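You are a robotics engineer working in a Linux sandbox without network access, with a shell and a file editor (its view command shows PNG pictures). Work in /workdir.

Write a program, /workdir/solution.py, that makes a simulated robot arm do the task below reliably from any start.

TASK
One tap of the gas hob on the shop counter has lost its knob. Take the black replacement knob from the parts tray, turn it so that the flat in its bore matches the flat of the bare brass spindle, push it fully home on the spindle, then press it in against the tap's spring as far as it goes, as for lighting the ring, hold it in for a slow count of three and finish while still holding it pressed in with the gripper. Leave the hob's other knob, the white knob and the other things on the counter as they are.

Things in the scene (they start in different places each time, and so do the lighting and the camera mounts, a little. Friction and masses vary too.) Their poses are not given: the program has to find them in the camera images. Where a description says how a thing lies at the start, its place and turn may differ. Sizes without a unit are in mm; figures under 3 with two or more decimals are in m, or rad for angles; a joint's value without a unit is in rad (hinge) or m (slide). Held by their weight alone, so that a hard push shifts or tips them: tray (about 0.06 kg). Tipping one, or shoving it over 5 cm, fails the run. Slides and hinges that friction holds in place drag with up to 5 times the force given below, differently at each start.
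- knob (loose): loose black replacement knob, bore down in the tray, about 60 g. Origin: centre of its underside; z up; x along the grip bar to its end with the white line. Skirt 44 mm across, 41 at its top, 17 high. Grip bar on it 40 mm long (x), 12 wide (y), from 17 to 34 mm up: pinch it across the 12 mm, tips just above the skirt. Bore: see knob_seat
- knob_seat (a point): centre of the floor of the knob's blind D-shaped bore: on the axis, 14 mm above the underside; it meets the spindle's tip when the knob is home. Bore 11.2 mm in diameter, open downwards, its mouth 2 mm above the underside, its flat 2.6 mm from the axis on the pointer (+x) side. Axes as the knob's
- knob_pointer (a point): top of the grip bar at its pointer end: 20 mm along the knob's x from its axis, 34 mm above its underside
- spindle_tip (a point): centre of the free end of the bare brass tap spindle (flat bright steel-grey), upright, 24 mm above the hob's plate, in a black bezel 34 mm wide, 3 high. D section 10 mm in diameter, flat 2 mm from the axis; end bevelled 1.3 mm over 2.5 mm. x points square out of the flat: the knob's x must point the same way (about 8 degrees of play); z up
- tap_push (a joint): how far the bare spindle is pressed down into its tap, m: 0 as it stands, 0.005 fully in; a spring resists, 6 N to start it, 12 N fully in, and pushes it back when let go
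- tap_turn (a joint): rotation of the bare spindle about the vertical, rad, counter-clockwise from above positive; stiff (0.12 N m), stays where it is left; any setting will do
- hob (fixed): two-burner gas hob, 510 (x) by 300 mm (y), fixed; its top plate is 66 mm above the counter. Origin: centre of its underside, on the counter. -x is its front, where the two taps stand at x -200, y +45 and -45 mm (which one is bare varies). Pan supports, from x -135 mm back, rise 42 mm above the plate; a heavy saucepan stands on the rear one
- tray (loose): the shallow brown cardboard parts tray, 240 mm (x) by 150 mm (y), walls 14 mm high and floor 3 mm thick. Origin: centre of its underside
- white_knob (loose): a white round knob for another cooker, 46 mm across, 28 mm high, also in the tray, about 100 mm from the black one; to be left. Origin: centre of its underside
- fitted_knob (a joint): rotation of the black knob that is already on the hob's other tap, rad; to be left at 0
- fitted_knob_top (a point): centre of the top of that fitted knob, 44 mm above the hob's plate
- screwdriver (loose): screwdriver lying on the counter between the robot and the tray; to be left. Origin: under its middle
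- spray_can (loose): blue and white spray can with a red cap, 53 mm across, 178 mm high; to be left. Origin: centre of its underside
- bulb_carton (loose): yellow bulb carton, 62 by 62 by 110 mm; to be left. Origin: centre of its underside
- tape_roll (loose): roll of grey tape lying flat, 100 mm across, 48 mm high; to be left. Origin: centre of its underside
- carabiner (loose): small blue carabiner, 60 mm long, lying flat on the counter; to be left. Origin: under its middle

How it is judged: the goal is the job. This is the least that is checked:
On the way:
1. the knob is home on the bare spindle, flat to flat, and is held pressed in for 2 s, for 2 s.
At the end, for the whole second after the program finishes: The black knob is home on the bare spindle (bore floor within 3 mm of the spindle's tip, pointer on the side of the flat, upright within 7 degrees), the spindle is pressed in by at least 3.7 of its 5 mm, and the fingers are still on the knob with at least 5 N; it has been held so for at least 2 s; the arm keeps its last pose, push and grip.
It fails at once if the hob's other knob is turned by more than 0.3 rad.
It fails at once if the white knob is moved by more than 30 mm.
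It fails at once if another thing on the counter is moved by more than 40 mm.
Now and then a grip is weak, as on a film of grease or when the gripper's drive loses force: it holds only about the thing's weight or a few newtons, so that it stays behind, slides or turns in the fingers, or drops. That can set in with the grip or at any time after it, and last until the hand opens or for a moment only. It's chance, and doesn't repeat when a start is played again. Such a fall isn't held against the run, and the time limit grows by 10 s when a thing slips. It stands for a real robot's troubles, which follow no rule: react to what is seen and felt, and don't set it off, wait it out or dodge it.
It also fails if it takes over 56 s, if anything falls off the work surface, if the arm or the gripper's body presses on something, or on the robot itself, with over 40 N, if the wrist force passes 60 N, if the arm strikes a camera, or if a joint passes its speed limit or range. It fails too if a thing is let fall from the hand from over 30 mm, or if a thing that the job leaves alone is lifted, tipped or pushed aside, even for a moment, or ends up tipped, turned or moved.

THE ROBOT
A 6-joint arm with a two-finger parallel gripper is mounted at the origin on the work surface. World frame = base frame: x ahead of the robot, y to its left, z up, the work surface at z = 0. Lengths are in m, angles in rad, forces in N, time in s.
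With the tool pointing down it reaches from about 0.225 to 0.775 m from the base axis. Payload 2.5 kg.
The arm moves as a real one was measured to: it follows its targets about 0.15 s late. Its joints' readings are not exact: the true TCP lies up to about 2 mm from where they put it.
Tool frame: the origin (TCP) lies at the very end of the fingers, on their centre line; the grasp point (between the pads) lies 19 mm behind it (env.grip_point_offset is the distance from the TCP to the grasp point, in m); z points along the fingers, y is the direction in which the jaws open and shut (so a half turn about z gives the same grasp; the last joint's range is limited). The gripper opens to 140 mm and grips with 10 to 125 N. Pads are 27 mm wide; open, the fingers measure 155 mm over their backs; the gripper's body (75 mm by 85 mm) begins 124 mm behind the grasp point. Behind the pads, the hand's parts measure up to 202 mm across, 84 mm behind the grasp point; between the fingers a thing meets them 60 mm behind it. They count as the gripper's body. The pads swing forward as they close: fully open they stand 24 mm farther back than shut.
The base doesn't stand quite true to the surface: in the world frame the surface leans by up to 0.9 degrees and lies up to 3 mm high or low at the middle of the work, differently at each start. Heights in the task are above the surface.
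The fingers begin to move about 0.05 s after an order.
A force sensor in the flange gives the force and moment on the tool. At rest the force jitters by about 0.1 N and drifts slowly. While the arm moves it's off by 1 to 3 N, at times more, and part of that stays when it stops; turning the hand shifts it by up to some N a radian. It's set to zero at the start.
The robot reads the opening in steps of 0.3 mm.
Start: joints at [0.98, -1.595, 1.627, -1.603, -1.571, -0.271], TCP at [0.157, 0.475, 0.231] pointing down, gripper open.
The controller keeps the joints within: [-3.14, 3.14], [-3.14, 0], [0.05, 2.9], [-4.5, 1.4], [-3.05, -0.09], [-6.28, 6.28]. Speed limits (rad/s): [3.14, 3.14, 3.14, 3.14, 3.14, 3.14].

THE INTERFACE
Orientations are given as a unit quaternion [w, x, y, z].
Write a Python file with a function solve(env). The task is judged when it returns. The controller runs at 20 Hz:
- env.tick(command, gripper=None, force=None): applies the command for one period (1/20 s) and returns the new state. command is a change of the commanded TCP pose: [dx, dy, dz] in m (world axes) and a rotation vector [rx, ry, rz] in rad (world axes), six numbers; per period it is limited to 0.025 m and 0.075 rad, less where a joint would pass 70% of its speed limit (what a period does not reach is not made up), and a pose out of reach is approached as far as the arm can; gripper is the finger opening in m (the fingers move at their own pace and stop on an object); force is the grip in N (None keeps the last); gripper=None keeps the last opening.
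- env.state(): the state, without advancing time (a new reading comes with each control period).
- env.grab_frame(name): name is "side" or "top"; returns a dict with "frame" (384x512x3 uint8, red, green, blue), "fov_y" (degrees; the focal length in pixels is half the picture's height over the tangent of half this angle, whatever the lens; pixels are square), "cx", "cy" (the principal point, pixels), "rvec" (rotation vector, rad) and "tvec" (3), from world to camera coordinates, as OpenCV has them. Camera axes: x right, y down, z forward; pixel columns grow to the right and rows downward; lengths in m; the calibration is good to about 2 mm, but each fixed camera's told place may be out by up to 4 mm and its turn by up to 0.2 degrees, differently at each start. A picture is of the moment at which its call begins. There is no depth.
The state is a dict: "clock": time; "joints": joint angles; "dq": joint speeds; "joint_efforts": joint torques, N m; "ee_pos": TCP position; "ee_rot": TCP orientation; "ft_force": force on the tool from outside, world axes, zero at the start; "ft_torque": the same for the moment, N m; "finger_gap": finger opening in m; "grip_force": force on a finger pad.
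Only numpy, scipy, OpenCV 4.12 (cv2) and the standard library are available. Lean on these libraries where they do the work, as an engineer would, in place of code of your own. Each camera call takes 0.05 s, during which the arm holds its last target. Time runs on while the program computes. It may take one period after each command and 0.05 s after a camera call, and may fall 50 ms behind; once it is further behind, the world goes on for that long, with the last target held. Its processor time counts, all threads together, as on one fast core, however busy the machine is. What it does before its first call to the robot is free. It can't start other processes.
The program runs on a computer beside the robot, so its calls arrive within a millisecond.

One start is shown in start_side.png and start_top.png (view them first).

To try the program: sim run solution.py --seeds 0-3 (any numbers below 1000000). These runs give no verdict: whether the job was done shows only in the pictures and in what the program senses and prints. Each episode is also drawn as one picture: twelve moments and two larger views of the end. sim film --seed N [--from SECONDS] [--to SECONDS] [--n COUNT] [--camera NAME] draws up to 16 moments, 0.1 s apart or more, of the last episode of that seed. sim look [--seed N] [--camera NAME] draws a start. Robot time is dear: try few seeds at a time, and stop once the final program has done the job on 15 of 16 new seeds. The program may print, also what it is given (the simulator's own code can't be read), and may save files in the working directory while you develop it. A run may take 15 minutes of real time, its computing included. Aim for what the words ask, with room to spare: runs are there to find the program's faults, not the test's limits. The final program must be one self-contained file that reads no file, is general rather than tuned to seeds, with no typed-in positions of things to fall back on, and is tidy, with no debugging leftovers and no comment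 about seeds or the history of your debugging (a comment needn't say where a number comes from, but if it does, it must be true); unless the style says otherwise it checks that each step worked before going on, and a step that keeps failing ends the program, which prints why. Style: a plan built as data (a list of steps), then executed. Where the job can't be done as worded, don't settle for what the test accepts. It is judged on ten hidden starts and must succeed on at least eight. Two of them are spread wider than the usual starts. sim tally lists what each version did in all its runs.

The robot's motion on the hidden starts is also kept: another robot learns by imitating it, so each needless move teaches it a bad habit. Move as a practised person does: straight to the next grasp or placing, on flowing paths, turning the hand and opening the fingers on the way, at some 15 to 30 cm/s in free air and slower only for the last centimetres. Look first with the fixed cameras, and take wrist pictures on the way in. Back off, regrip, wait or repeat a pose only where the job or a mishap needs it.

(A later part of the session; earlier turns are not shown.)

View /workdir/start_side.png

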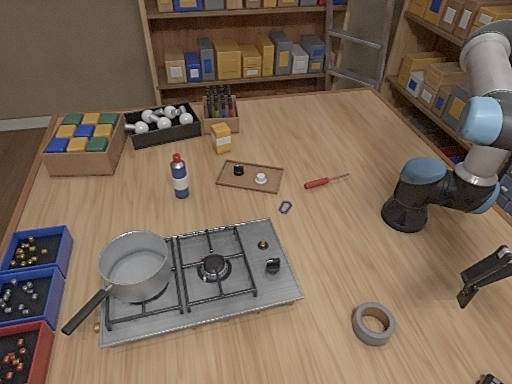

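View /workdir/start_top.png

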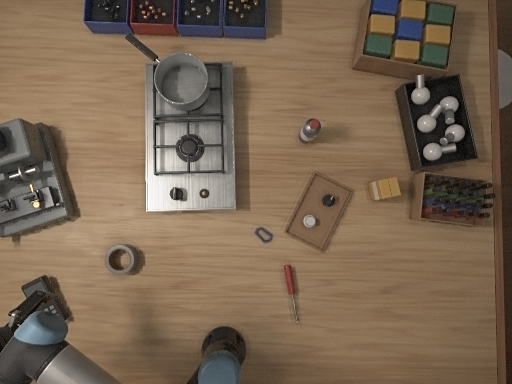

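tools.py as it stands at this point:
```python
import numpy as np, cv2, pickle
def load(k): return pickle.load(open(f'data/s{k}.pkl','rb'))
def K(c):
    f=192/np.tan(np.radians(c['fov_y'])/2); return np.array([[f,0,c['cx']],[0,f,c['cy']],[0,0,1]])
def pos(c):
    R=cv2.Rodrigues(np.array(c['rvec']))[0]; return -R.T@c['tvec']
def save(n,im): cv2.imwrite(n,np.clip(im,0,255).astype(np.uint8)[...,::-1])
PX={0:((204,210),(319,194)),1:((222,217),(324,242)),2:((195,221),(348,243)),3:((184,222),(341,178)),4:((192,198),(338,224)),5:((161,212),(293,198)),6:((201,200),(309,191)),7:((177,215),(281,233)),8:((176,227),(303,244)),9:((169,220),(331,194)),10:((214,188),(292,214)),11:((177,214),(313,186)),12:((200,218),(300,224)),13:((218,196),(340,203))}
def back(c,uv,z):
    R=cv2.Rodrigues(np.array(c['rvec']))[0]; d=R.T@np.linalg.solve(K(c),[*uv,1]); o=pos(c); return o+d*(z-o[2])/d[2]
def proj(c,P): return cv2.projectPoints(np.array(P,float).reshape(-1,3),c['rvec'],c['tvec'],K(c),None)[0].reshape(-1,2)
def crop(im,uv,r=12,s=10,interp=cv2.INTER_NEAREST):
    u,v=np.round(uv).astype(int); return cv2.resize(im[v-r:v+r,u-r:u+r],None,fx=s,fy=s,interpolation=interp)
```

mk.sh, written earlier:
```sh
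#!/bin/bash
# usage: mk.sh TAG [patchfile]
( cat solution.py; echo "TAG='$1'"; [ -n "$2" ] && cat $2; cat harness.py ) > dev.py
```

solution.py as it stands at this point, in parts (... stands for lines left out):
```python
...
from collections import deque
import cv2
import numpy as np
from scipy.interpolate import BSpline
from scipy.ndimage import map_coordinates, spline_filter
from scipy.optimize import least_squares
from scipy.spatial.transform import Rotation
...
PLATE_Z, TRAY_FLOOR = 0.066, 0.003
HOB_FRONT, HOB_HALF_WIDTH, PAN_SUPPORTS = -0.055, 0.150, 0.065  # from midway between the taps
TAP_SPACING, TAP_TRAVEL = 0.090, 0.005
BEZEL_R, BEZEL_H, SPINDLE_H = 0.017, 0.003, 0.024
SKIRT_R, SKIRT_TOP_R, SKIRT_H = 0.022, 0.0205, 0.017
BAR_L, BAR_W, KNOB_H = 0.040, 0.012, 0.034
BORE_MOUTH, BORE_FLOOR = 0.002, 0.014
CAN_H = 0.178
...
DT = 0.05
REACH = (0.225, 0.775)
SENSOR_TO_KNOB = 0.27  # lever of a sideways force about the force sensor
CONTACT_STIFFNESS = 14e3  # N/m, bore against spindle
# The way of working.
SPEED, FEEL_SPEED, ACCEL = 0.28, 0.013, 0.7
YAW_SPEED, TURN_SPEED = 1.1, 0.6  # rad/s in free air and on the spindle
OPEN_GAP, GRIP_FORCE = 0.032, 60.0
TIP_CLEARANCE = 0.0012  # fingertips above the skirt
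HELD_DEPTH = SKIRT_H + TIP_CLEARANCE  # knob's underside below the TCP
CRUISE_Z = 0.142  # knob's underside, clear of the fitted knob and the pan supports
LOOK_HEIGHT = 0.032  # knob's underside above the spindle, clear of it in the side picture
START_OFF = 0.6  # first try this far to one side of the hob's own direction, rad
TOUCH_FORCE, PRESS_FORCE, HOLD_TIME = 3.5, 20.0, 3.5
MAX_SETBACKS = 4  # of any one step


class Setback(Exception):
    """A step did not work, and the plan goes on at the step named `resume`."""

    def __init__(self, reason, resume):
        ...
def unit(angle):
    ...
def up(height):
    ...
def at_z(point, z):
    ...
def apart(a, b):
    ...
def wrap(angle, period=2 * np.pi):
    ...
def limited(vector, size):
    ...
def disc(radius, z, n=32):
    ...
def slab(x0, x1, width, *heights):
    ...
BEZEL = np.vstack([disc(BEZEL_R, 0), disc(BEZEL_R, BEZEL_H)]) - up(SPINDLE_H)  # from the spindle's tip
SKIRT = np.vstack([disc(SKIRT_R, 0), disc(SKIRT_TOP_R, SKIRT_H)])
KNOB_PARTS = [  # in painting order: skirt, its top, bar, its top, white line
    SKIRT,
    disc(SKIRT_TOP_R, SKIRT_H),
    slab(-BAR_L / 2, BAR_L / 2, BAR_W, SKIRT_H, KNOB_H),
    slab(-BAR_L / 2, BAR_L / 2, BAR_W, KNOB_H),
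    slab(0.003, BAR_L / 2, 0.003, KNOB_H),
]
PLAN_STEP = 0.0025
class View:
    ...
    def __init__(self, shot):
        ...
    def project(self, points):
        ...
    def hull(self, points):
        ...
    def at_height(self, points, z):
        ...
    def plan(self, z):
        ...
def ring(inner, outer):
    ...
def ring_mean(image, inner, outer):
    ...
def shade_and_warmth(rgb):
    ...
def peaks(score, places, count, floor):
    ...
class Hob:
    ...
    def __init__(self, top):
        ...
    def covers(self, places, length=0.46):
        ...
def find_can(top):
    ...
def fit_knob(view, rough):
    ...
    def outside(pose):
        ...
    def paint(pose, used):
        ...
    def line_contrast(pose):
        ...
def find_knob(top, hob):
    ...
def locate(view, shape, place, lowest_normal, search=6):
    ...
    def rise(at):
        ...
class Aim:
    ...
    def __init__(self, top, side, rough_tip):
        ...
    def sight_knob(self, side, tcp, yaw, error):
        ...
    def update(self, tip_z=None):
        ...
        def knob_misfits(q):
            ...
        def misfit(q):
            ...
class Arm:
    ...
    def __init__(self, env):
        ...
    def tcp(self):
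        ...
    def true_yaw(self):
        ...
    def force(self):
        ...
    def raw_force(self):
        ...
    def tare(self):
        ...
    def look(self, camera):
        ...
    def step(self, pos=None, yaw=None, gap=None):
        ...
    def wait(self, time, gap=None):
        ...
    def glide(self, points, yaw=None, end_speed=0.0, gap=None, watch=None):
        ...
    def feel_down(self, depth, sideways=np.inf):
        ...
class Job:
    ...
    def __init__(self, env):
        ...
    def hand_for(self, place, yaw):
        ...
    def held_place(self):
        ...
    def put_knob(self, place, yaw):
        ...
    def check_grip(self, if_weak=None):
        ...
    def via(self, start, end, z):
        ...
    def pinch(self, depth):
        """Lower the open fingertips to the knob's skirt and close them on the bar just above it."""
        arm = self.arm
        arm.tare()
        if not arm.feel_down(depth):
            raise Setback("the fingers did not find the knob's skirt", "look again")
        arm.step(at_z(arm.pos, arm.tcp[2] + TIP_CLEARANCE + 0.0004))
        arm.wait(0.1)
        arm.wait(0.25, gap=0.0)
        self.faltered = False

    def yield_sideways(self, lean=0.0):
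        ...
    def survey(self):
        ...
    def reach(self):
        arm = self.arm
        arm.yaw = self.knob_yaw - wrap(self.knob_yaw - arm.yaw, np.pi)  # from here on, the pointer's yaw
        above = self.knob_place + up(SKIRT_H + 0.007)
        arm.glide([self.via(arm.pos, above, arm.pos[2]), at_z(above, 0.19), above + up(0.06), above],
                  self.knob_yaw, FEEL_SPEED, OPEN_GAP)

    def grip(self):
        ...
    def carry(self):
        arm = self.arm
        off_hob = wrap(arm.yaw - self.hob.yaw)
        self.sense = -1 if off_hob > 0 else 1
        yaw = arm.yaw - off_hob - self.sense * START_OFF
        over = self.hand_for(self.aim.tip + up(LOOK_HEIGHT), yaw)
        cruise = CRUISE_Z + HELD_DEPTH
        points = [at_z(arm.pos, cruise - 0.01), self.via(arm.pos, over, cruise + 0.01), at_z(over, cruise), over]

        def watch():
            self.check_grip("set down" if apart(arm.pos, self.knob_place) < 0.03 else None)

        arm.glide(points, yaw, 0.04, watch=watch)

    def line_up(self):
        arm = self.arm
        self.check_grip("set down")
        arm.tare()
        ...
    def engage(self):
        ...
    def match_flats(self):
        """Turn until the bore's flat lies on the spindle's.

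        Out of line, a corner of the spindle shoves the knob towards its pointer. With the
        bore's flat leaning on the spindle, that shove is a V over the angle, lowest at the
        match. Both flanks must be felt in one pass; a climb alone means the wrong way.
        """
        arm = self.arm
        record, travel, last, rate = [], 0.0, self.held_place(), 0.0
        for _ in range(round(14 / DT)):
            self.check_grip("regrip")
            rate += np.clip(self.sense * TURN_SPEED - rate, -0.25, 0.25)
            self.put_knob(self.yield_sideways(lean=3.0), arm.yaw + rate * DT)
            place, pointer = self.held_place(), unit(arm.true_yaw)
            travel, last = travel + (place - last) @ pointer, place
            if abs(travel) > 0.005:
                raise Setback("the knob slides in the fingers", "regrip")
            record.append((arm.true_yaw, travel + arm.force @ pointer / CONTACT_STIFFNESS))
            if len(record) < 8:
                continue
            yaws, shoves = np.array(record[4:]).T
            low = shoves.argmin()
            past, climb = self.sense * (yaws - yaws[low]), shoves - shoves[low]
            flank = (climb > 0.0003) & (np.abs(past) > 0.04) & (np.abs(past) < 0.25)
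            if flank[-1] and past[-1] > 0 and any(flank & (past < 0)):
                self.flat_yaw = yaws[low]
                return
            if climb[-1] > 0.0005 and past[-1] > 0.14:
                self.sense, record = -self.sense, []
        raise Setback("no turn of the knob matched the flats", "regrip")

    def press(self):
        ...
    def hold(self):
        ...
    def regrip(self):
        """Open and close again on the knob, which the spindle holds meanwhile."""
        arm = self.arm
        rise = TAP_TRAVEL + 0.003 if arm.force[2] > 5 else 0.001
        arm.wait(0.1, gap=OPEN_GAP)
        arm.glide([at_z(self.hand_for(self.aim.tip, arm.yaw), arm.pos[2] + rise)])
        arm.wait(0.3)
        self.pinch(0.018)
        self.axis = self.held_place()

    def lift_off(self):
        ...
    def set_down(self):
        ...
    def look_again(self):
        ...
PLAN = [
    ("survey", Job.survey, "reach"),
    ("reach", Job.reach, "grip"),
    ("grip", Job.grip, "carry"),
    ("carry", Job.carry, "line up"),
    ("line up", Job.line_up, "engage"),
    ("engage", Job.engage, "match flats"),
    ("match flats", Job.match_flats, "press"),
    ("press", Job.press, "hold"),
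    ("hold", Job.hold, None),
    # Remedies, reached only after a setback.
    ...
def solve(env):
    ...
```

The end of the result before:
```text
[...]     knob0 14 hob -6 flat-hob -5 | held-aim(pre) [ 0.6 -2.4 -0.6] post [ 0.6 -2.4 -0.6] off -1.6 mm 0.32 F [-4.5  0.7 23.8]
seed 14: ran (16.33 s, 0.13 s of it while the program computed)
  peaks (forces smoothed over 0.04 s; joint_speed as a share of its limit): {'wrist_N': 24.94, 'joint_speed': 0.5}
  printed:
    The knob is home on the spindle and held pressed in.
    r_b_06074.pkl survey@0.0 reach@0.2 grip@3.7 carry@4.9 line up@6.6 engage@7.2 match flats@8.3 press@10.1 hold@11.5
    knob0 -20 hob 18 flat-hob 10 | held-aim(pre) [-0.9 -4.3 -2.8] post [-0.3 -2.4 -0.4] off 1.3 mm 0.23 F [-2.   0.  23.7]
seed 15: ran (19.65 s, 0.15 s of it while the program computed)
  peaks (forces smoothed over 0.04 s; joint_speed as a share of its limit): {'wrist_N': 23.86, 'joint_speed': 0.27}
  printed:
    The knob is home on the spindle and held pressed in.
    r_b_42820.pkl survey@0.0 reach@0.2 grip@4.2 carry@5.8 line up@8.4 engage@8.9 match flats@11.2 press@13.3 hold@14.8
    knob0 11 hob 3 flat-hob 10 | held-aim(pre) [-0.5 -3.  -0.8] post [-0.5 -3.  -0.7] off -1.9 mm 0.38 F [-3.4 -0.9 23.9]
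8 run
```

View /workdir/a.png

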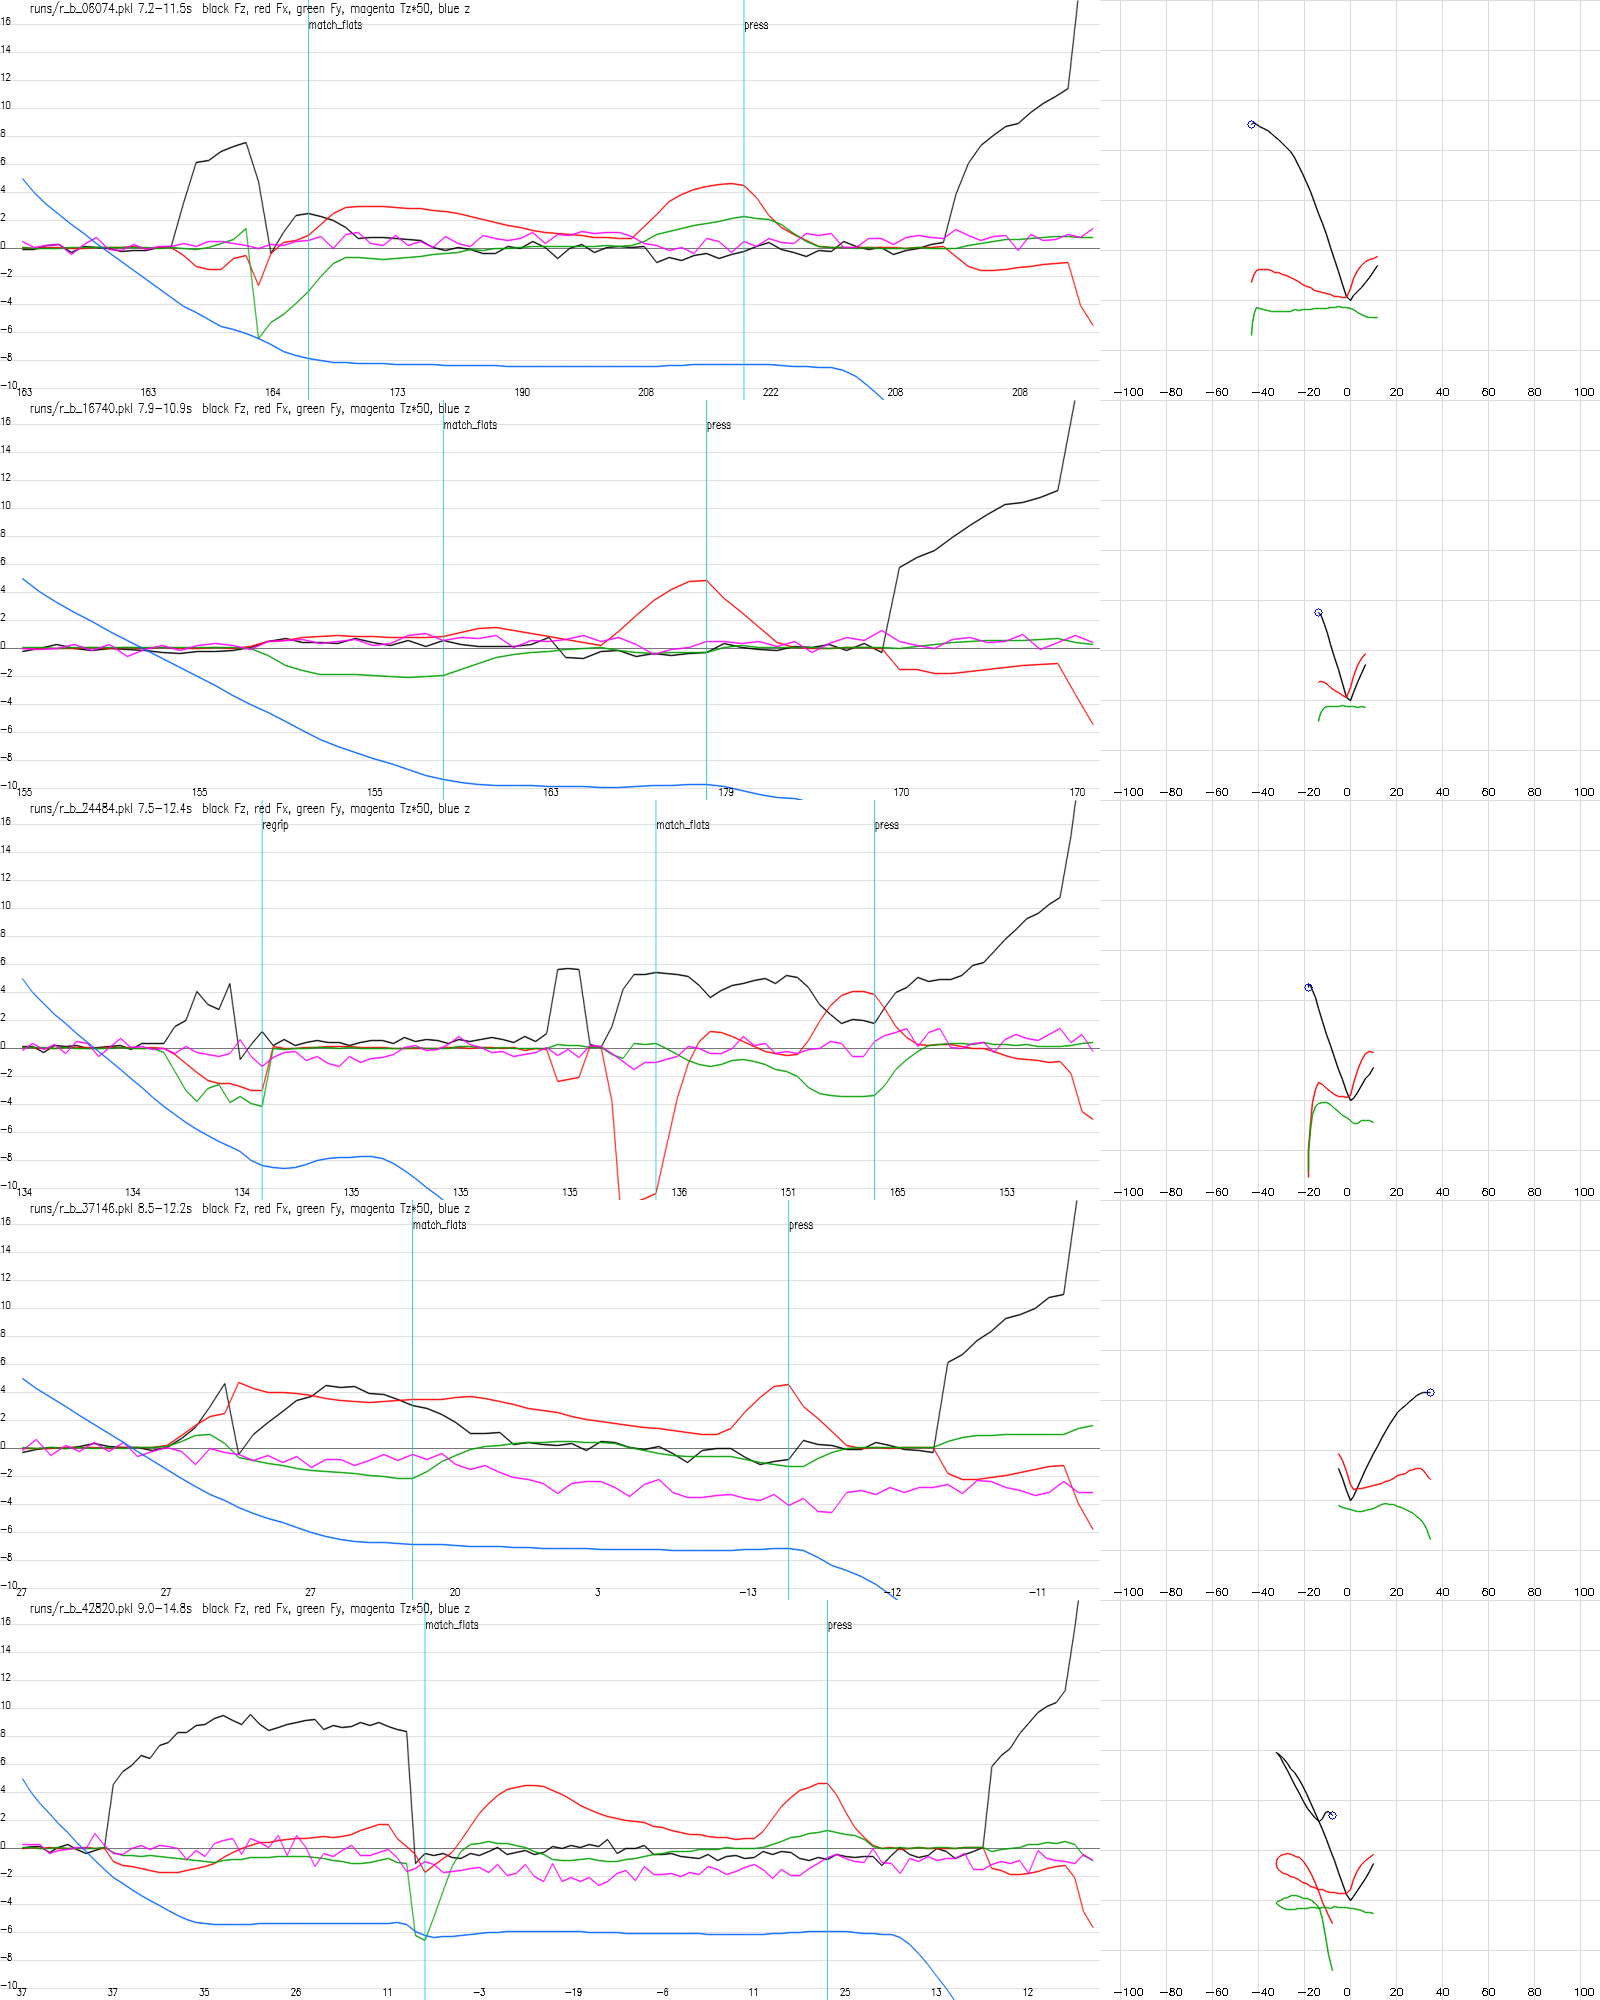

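```bash
cd /workdir; cat > t6.py <<'E'
from tools import *
from solution import *
import glob,sys
np.set_printoptions(precision=2,suppress=True,linewidth=160)
rows=[]
for f in sorted(glob.glob('runs/r_[ab]_*')):
    log,pics,N=pickle.load(open(f,'rb'))
    top=View(pics[0][3]); side=View(pics[1][3]); h=Hob(top); a=Aim(top,side,h.tip)
    tag,n,st,fr=[p for p in pics if p[0]=='line_up'][-1]; v=View(fr)
    tcp=st['ee_pos']; pix=locate(v,SKIRT,tcp-up(HELD_DEPTH),-.3)
    # predicted from the final, felt pose
    end=[l for l in log if l['tag']=='press']; e=[l for l in end if l['ft_force'][2]-l['zero'][2]>4][0]; 
    tip=e['ee_pos']-up(HELD_DEPTH-.014); off=N['press']['off']; fy=e['cyaw']
    tip=tip+off*unit(fy)
    r=(a.side_pixel-side.project(tip))-(pix-v.project(tcp-up(HELD_DEPTH)+off*unit(st['yaw'])))
    i=min(range(len(log)),key=lambda i:abs(log[i]['clock']-st['clock'])); vel=(log[i]['ee_pos']-log[i-1]['ee_pos'])*2e4
    print(f,'resid px',r,'vel',vel,'yaw %.0f -> %.0f'%(np.degrees(st['yaw']),np.degrees(fy)))
    def mark(im,P,shape,pix,view,c):
        o=np.round(c).astype(int)-16; I=crop(im*1.3,c,16,10).copy(); H=view.hull(shape+P)+pix-view.project(P)
        cv2.polylines(I,[np.round((H-o+.5)*10).astype(np.int32)],True,(255,0,0),1); return I
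    if '_b_' in f:
        c=(pix+a.side_pixel)/2
        rows.append(np.hstack([mark(side.rgb,h.tip,BEZEL,a.side_pixel,side,c),mark(v.rgb,tcp-up(HELD_DEPTH),SKIRT,pix,v,c)]))
save('a.png',np.hstack([np.vstack(rows[:4]),np.vstack(rows[4:])]))
E
python3 t6.py
```

View /workdir/a.png

```text
runs/r_a_04849.pkl resid px [0.29 0.07] vel [ -8.27  62.01 -43.74] yaw -37 -> 19
runs/r_a_18140.pkl resid px [0.32 0.03] vel [ -9.67  54.31 -48.9 ] yaw -37 -> -13
runs/r_a_56156.pkl resid px [0.35 0.04] vel [-13.78  65.97 -49.68] yaw 41 -> 6
runs/r_a_84702.pkl resid px [0.26 0.03] vel [  7.94  64.97 -44.87] yaw 24 -> 3
runs/r_a_95806.pkl resid px [0.27 0.16] vel [  9.5   70.04 -54.89] yaw -39 -> 23
runs/r_a_99745.pkl resid px [ 0.09 -0.2 ] vel [  6.74  68.14 -45.08] yaw -45 -> -4
runs/r_b_06074.pkl resid px [0.08 0.52] vel [ 11.28  84.33 -59.57] yaw -16 -> 28
runs/r_b_16740.pkl resid px [0.03 0.  ] vel [  9.24 101.31 -51.94] yaw -24 -> -10
runs/r_b_24484.pkl resid px [-0.76 -0.21] vel [  1.66  92.59 -55.89] yaw -46 -> -23
runs/r_b_37146.pkl resid px [0.37 0.45] vel [  2.02  82.81 -49.75] yaw 28 -> -12
runs/r_b_42820.pkl resid px [0.15 0.92] vel [-13.63 100.35 -44.44] yaw 38 -> 13
runs/r_b_49085.pkl resid px [ 0.31 -0.18] vel [-21.8  104.44 -51.66] yaw 24 -> -36
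runs/r_b_86804.pkl resid px [0.03 0.5 ] vel [ 18.04  67.28 -59.55] yaw 24 -> 4
runs/r_b_99070.pkl resid px [-0.02 -0.43] vel [-14.73  95.6  -46.12] yaw -24 -> 26
```

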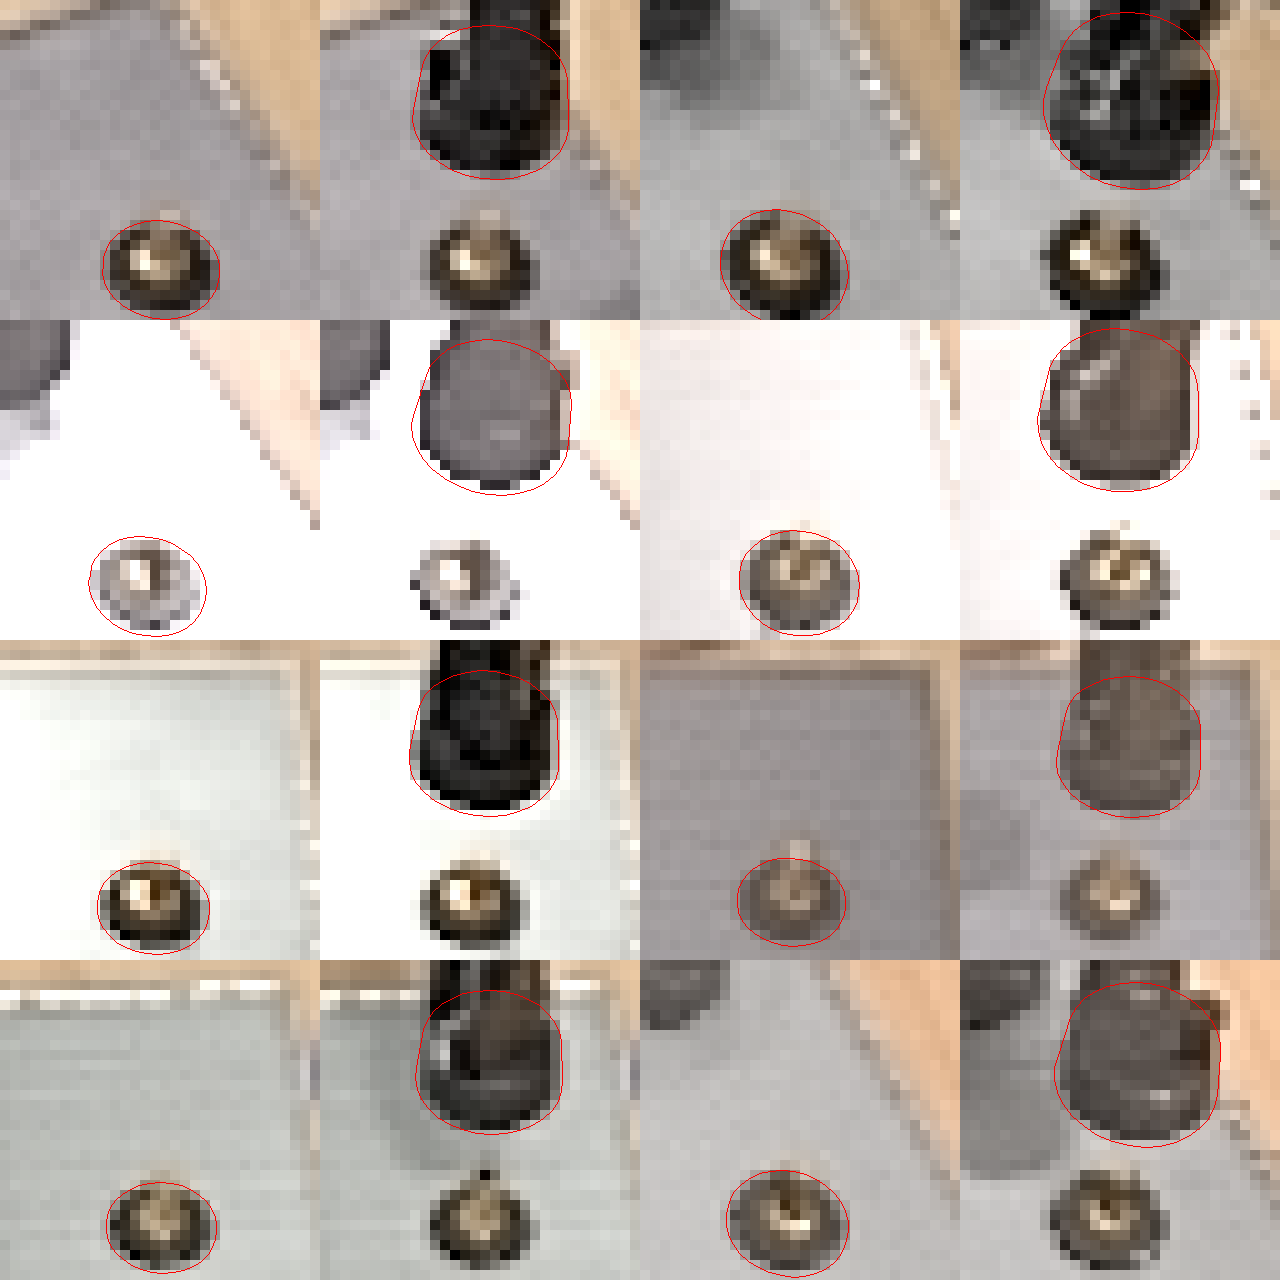

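```bash
cd /workdir; cat > p_mov.py <<'E'
def lu(self):
    arm=self.arm
    for i in range(7):
        st=arm.env.state(); v=arm.look('side'); P=arm.tcp-up(HELD_DEPTH); pix=locate(v,SKIRT,P,-.3)
        print('%.3f %.3f'%(st['clock'],arm.state['clock']),((st['ee_pos']-arm.tcp)*1e3).round(2),((arm.tcp-arm.pos)*1e3).round(1),(pix-v.project(P)).round(2).tolist())
        arm.step()
PLAN[4]=('line up',lu,None)
E
./mk.sh c p_mov.py; sim run dev.py --seeds 10,14,15 | grep -v drawn
```

```text
seed 10: ran (8.63 s, 0.18 s of it while the program computed)
  peaks (forces smoothed over 0.04 s; joint_speed as a share of its limit): {'wrist_N': 17.32, 'joint_speed': 0.28}
  printed:
    6.633 6.633 [0. 0. 0.] [-1.2 -4.   5.4] [0.52, 0.83]
    6.733 6.733 [0. 0. 0.] [-0.5 -1.   1.5] [0.54, 0.86]
    6.833 6.833 [0. 0. 0.] [-0.2 -0.2  0.3] [0.56, 0.8]
    6.933 6.933 [0. 0. 0.] [-0.1 -0.1  0. ] [0.49, 0.9]
    7.033 7.033 [0. 0. 0.] [-0. -0. -0.] [0.48, 0.93]
    7.133 7.133 [0. 0. 0.] [-0.  0. -0.] [0.48, 0.89]
    7.233 7.233 [0. 0. 0.] [-0.   0.  -0.1] [0.52, 0.84]
    The knob is home on the spindle and held pressed in.
    r_c_86804.pkl survey@0.0 reach@0.3 grip@3.9 carry@4.9 line up@6.6
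seed 14: ran (8.65 s, 0.15 s of it while the program computed)
  peaks (forces smoothed over 0.04 s; joint_speed as a share of its limit): {'wrist_N': 15.25, 'joint_speed': 0.5}
  printed:
    6.650 6.650 [0. 0. 0.] [-0.8 -5.4  6.3] [-1.79, -0.02]
    6.750 6.750 [0. 0. 0.] [-0.4 -1.4  1.9] [-1.86, 0.12]
    6.850 6.850 [0. 0. 0.] [-0.2 -0.4  0.4] [-1.87, 0.33]
    6.950 6.950 [0. 0. 0.] [-0.1 -0.1  0.1] [-1.82, 0.28]
    7.050 7.050 [0. 0. 0.] [-0.1 -0.  -0. ] [-1.85, 0.32]
    7.150 7.150 [0. 0. 0.] [-0.  -0.  -0.1] [-1.85, 0.34]
    7.250 7.250 [0. 0. 0.] [-0.  -0.  -0.1] [-1.84, 0.3]
    The knob is home on the spindle and held pressed in.
    r_c_06074.pkl survey@0.0 reach@0.2 grip@3.7 carry@4.9 line up@6.7
seed 15: ran (10.42 s, 0.17 s of it while the program computed)
  peaks (forces smoothed over 0.04 s; joint_speed as a share of its limit): {'wrist_N': 12.62, 'joint_speed': 0.27}
  printed:
    8.425 8.425 [0. 0. 0.] [ 0.9 -7.2  5.6] [1.23, 0.25]
    8.525 8.525 [0. 0. 0.] [ 0.1 -2.   1.8] [1.49, 0.71]
    8.625 8.625 [0. 0. 0.] [-0.1 -0.5  0.4] [1.43, 0.97]
    8.725 8.725 [0. 0. 0.] [-0.1 -0.1  0. ] [1.46, 0.79]
    8.825 8.825 [0. 0. 0.] [-0. -0. -0.] [1.48, 0.88]
    8.925 8.925 [0. 0. 0.] [-0. -0. -0.] [1.45, 0.96]
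    9.025 9.025 [0. 0. 0.] [-0.  -0.  -0.1] [1.46, 1.01]
    The knob is home on the spindle and held pressed in.
    r_c_42820.pkl survey@0.0 reach@0.3 grip@4.2 carry@5.8 line up@8.4
3 run
```

```bash
cd /workdir; python3 - <<'E'
s=open('solution.py').read()
def rep(a,b):
    global s
    assert s.count(a)==1,a
    s=s.replace(a,b)
def between(a,b,new):
    global s
    i=s.index(a); j=s.index(b,i); s=s[:i]+new+s[j:]
rep("LOOK_HEIGHT = 0.032","LOOK_HEIGHT = 0.034")
rep("arm.glide(points, yaw, 0.04, watch=watch)","arm.glide(points, yaw, 0.03, watch=watch)")
rep('''        arm = self.arm
        self.check_grip("set down")
        arm.tare()
        if not self.aim''','''        """Aim by the side camera, creeping down meanwhile so that its picture is not smeared."""
        arm = self.arm
        for _ in range(4):
            self.check_grip("set down")
            arm.step(arm.pos - up(FEEL_SPEED * DT))
        arm.tare()
        if not self.aim''')
between('''        record, travel, last, rate''','''        raise Setback("no turn''','''        yaws, shoves = [], []
        travel, last, rate, leaning = 0.0, self.held_place(), 0.0, 0
        for _ in range(round(14 / DT)):
            self.check_grip("regrip")
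            if leaning:
                rate += np.clip(self.sense * TURN_SPEED - rate, -0.3, 0.3)
            self.put_knob(self.yield_sideways(LEAN_FORCE), arm.yaw + rate * DT)
            place, pointer = self.held_place(), unit(arm.true_yaw)
            travel, last = travel + (place - last) @ pointer, place
            if abs(travel) > 0.005:
                raise Setback("the knob slides in the fingers", "regrip")
            leaning += leaning > 0 or arm.force @ pointer > LEAN_FORCE / 3
            if leaning < 4:
                continue
            yaws.append(arm.true_yaw)
            shoves.append(travel + arm.force @ pointer / CONTACT_STIFFNESS)
            low = np.argmin(shoves)
            past, climb = self.sense * (np.array(yaws) - yaws[low]), np.array(shoves) - shoves[low]
            if past[-1] < 0.08:
                continue
            fall = climb[:low + 1][past[:low + 1] > -past[-1] - 0.02].max()
            if past[-1] < 0.3 and min(fall, climb[-1]) > 0.00018 and fall + climb[-1] > 0.0006:
                self.flat_yaw = yaws[low]
                return
            if past[-1] > 0.14 and climb[-1] > 0.0005:
                self.sense, yaws, shoves, leaning = -self.sense, [], [], 1
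''')
rep("TOUCH_FORCE, PRESS_FORCE, HOLD_TIME = 3.5, 20.0, 3.5","TOUCH_FORCE, LEAN_FORCE, PRESS_FORCE = 3.5, 3.5, 20.0\nHOLD_TIME = 3.5")
rep('''        arm.glide([at_z(self.hand_for(self.aim.tip, arm.yaw), arm.pos[2] + rise)])
''','''        slid = (self.aim.tip - self.held_place()) @ unit(arm.yaw)
        arm.glide([arm.pos + slid * unit(arm.yaw) + up(rise)])
''')
open('solution.py','w').write(s)
E
cat > inj.py <<'E'
_tick=Env.tick
def tick(s,c,gripper=None,force=None):
    if not hasattr(s,'st'): s.st=0; s.n=0; s.g=None
    if gripper is not None: s.g=gripper
    if s.st==0 and s.tag==WHEN:
        s.n+=1
        if s.n>AFTER: s.st=1; s.n=0
    if s.st==1:
        s.n+=1
        if s.g>0.02: s.st=2; gripper=s.g
        elif MODE=='drop': gripper=0.014 if s.n<7 else 0.
        elif MODE=='grease': gripper=GAP
        elif MODE=='blip': gripper=0.0125 if s.n<3 else 0.
    r=_tick(s,c,gripper=gripper,force=force)
    if s.st==1 and MODE=='weak': r=dict(r,grip_force=3.)
    if s.st==1 and MODE in('grease','blip') and r['finger_gap']>.005: r=dict(r,grip_force=60.)
    return r
Env.tick=tick
E
cat > inj.sh <<'E'
#!/bin/bash
# MODE WHEN AFTER SEEDS
./mk.sh i$1$2$3; echo "MODE='$1';WHEN='$2';AFTER=$3;GAP=${5:-0.0118}" >> dev.py; cat inj.py >> dev.py; echo "== $@"; sim run dev.py --seeds $4 | grep -v 'drawn\|printed\| run$'
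E
chmod +x inj.sh
./inj.sh drop carry 5 20; ./inj.sh drop carry 16 21;  ./inj.sh drop carry 24 22; ./inj.sh drop carry 33 23;  ./inj.sh drop line_up 6 24; ./inj.sh weak carry 25 25; ./inj.sh weak hold 20 26; ./inj.sh grease engage 10 27;
```

```text
== drop carry 5 20
seed 20: stopped at 7.97 s: the force at the wrist passed 60 N (7.97 s, 0.14 s of it while the program computed)
  peaks (forces smoothed over 0.04 s; joint_speed as a share of its limit): {'wrist_N': 60.3, 'joint_speed': 0.25}
    carry: the grip has gone weak
    carry: the grip has gone weak
    r_idropcarry5_06802.pkl survey@0.0 reach@0.2 grip@4.4 carry@5.3 set down@5.4 grip@6.4 carry@7.3 set down@7.5
== drop carry 16 21
seed 21: stopped at 11.58 s: the force at the wrist passed 60 N (11.58 s, 0.4 s of it while the program computed)
  peaks (forces smoothed over 0.04 s; joint_speed as a share of its limit): {'wrist_N': 64.71, 'joint_speed': 0.51}
    carry: the knob is not between the fingers
    look again: the knob is not to be seen standing upright
    r_idropcarry16_66215.pkl survey@0.0 reach@0.2 grip@3.9 carry@4.9 look again@6.1 look again@8.0 reach@9.3
== drop carry 24 22
seed 22: stopped at 11.21 s: the force at the wrist passed 60 N (11.21 s, 0.29 s of it while the program computed)
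  peaks (forces smoothed over 0.04 s; joint_speed as a share of its limit): {'wrist_N': 61.89, 'joint_speed': 0.3}
    carry: the knob is not between the fingers
    r_idropcarry24_39957.pkl survey@0.0 reach@0.2 grip@4.3 carry@5.4 look again@7.1 reach@9.0 grip@11.2
== drop carry 33 23
seed 23: ran (25.1 s, 0.15 s of it while the program computed)
  peaks (forces smoothed over 0.04 s; joint_speed as a share of its limit): {'wrist_N': 26.59, 'joint_speed': 0.29}
    carry: the knob is not between the fingers
    carry: the grip has gone weak
    The knob is home on the spindle and held pressed in.
    r_idropcarry33_47400.pkl survey@0.0 reach@0.2 grip@4.0 carry@4.9 look again@7.0 reach@8.8 grip@10.6 carry@12.0 set down@12.2 grip@13.1 carry@14.1 line up@15.4 engage@16.2 match flats@17.1 press@18.9 hold@20.3
    knob0 10 hob -5 flat-hob -14 | held-aim(pre) [0.3 0.8 0.5] post [ 0.3  0.4 -0.1] off 0.3 mm 0.28 F [-4.6 -0.  23.9]
== drop line_up 6 24
seed 24: stopped at 13.30 s: the force at the wrist passed 60 N (13.3 s, 0.25 s of it while the program computed)
  peaks (forces smoothed over 0.04 s; joint_speed as a share of its limit): {'wrist_N': 66.88, 'joint_speed': 0.44}
    engage: the knob is not between the fingers
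    r_idropline_up6_26179.pkl survey@0.0 reach@0.2 grip@4.3 carry@5.7 line up@8.2 engage@9.0 look again@9.2 reach@11.3
== weak carry 25 25
seed 25: ran (21.6 s, 0.1 s of it while the program computed)
  peaks (forces smoothed over 0.04 s; joint_speed as a share of its limit): {'wrist_N': 24.87, 'joint_speed': 0.46}
    line up: the grip has gone weak
    The knob is home on the spindle and held pressed in.
    r_iweakcarry25_08380.pkl survey@0.0 reach@0.2 grip@3.8 carry@4.7 line up@7.2 set down@7.2 grip@9.7 carry@10.6 line up@11.5 engage@12.2 match flats@13.2 press@15.4 hold@16.8
    knob0 -40 hob -5 flat-hob 26 | held-aim(pre) [-0.5 -2.2 -0.1] post [-0.5 -2.2 -0.2] off -0.2 mm 0.18 F [-4.5 -1.4 23.6]
== weak hold 20 26
seed 26: ran (19.64 s, 0.14 s of it while the program computed)
  peaks (forces smoothed over 0.04 s; joint_speed as a share of its limit): {'wrist_N': 27.64, 'joint_speed': 0.49}
    hold: the grip has gone weak
    The knob is home on the spindle and held pressed in.
    r_iweakhold20_52853.pkl survey@0.0 reach@0.2 grip@3.6 carry@4.9 line up@6.8 engage@7.6 match flats@8.8 press@10.3 hold@11.6 regrip matched@12.7 press@14.1 hold@14.8
    knob0 -33 hob -5 flat-hob 6 | held-aim(pre) [-1.4 -2.6 -3.1] post [-0.5 -0.9 -0.7] off 1.5 mm 0.15 F [-4.4 -0.1 23.6]
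== grease engage 10 27
seed 27: ran (16.83 s, 0.13 s of it while the program computed)
  peaks (forces smoothed over 0.04 s; joint_speed as a share of its limit): {'wrist_N': 26.58, 'joint_speed': 0.24}
    The knob is home on the spindle and held pressed in.
    r_igreaseengage10_36320.pkl survey@0.0 reach@0.2 grip@4.1 carry@5.1 line up@6.9 engage@7.7 match flats@8.5 press@10.5 hold@12.0
    knob0 38 hob 5 flat-hob -11 | held-aim(pre) [-0.9  0.3  1.2] post [-0.9 -1.2 -1.3] off -0.1 mm 0.07 F [-4.7  0.7 23.5]
```

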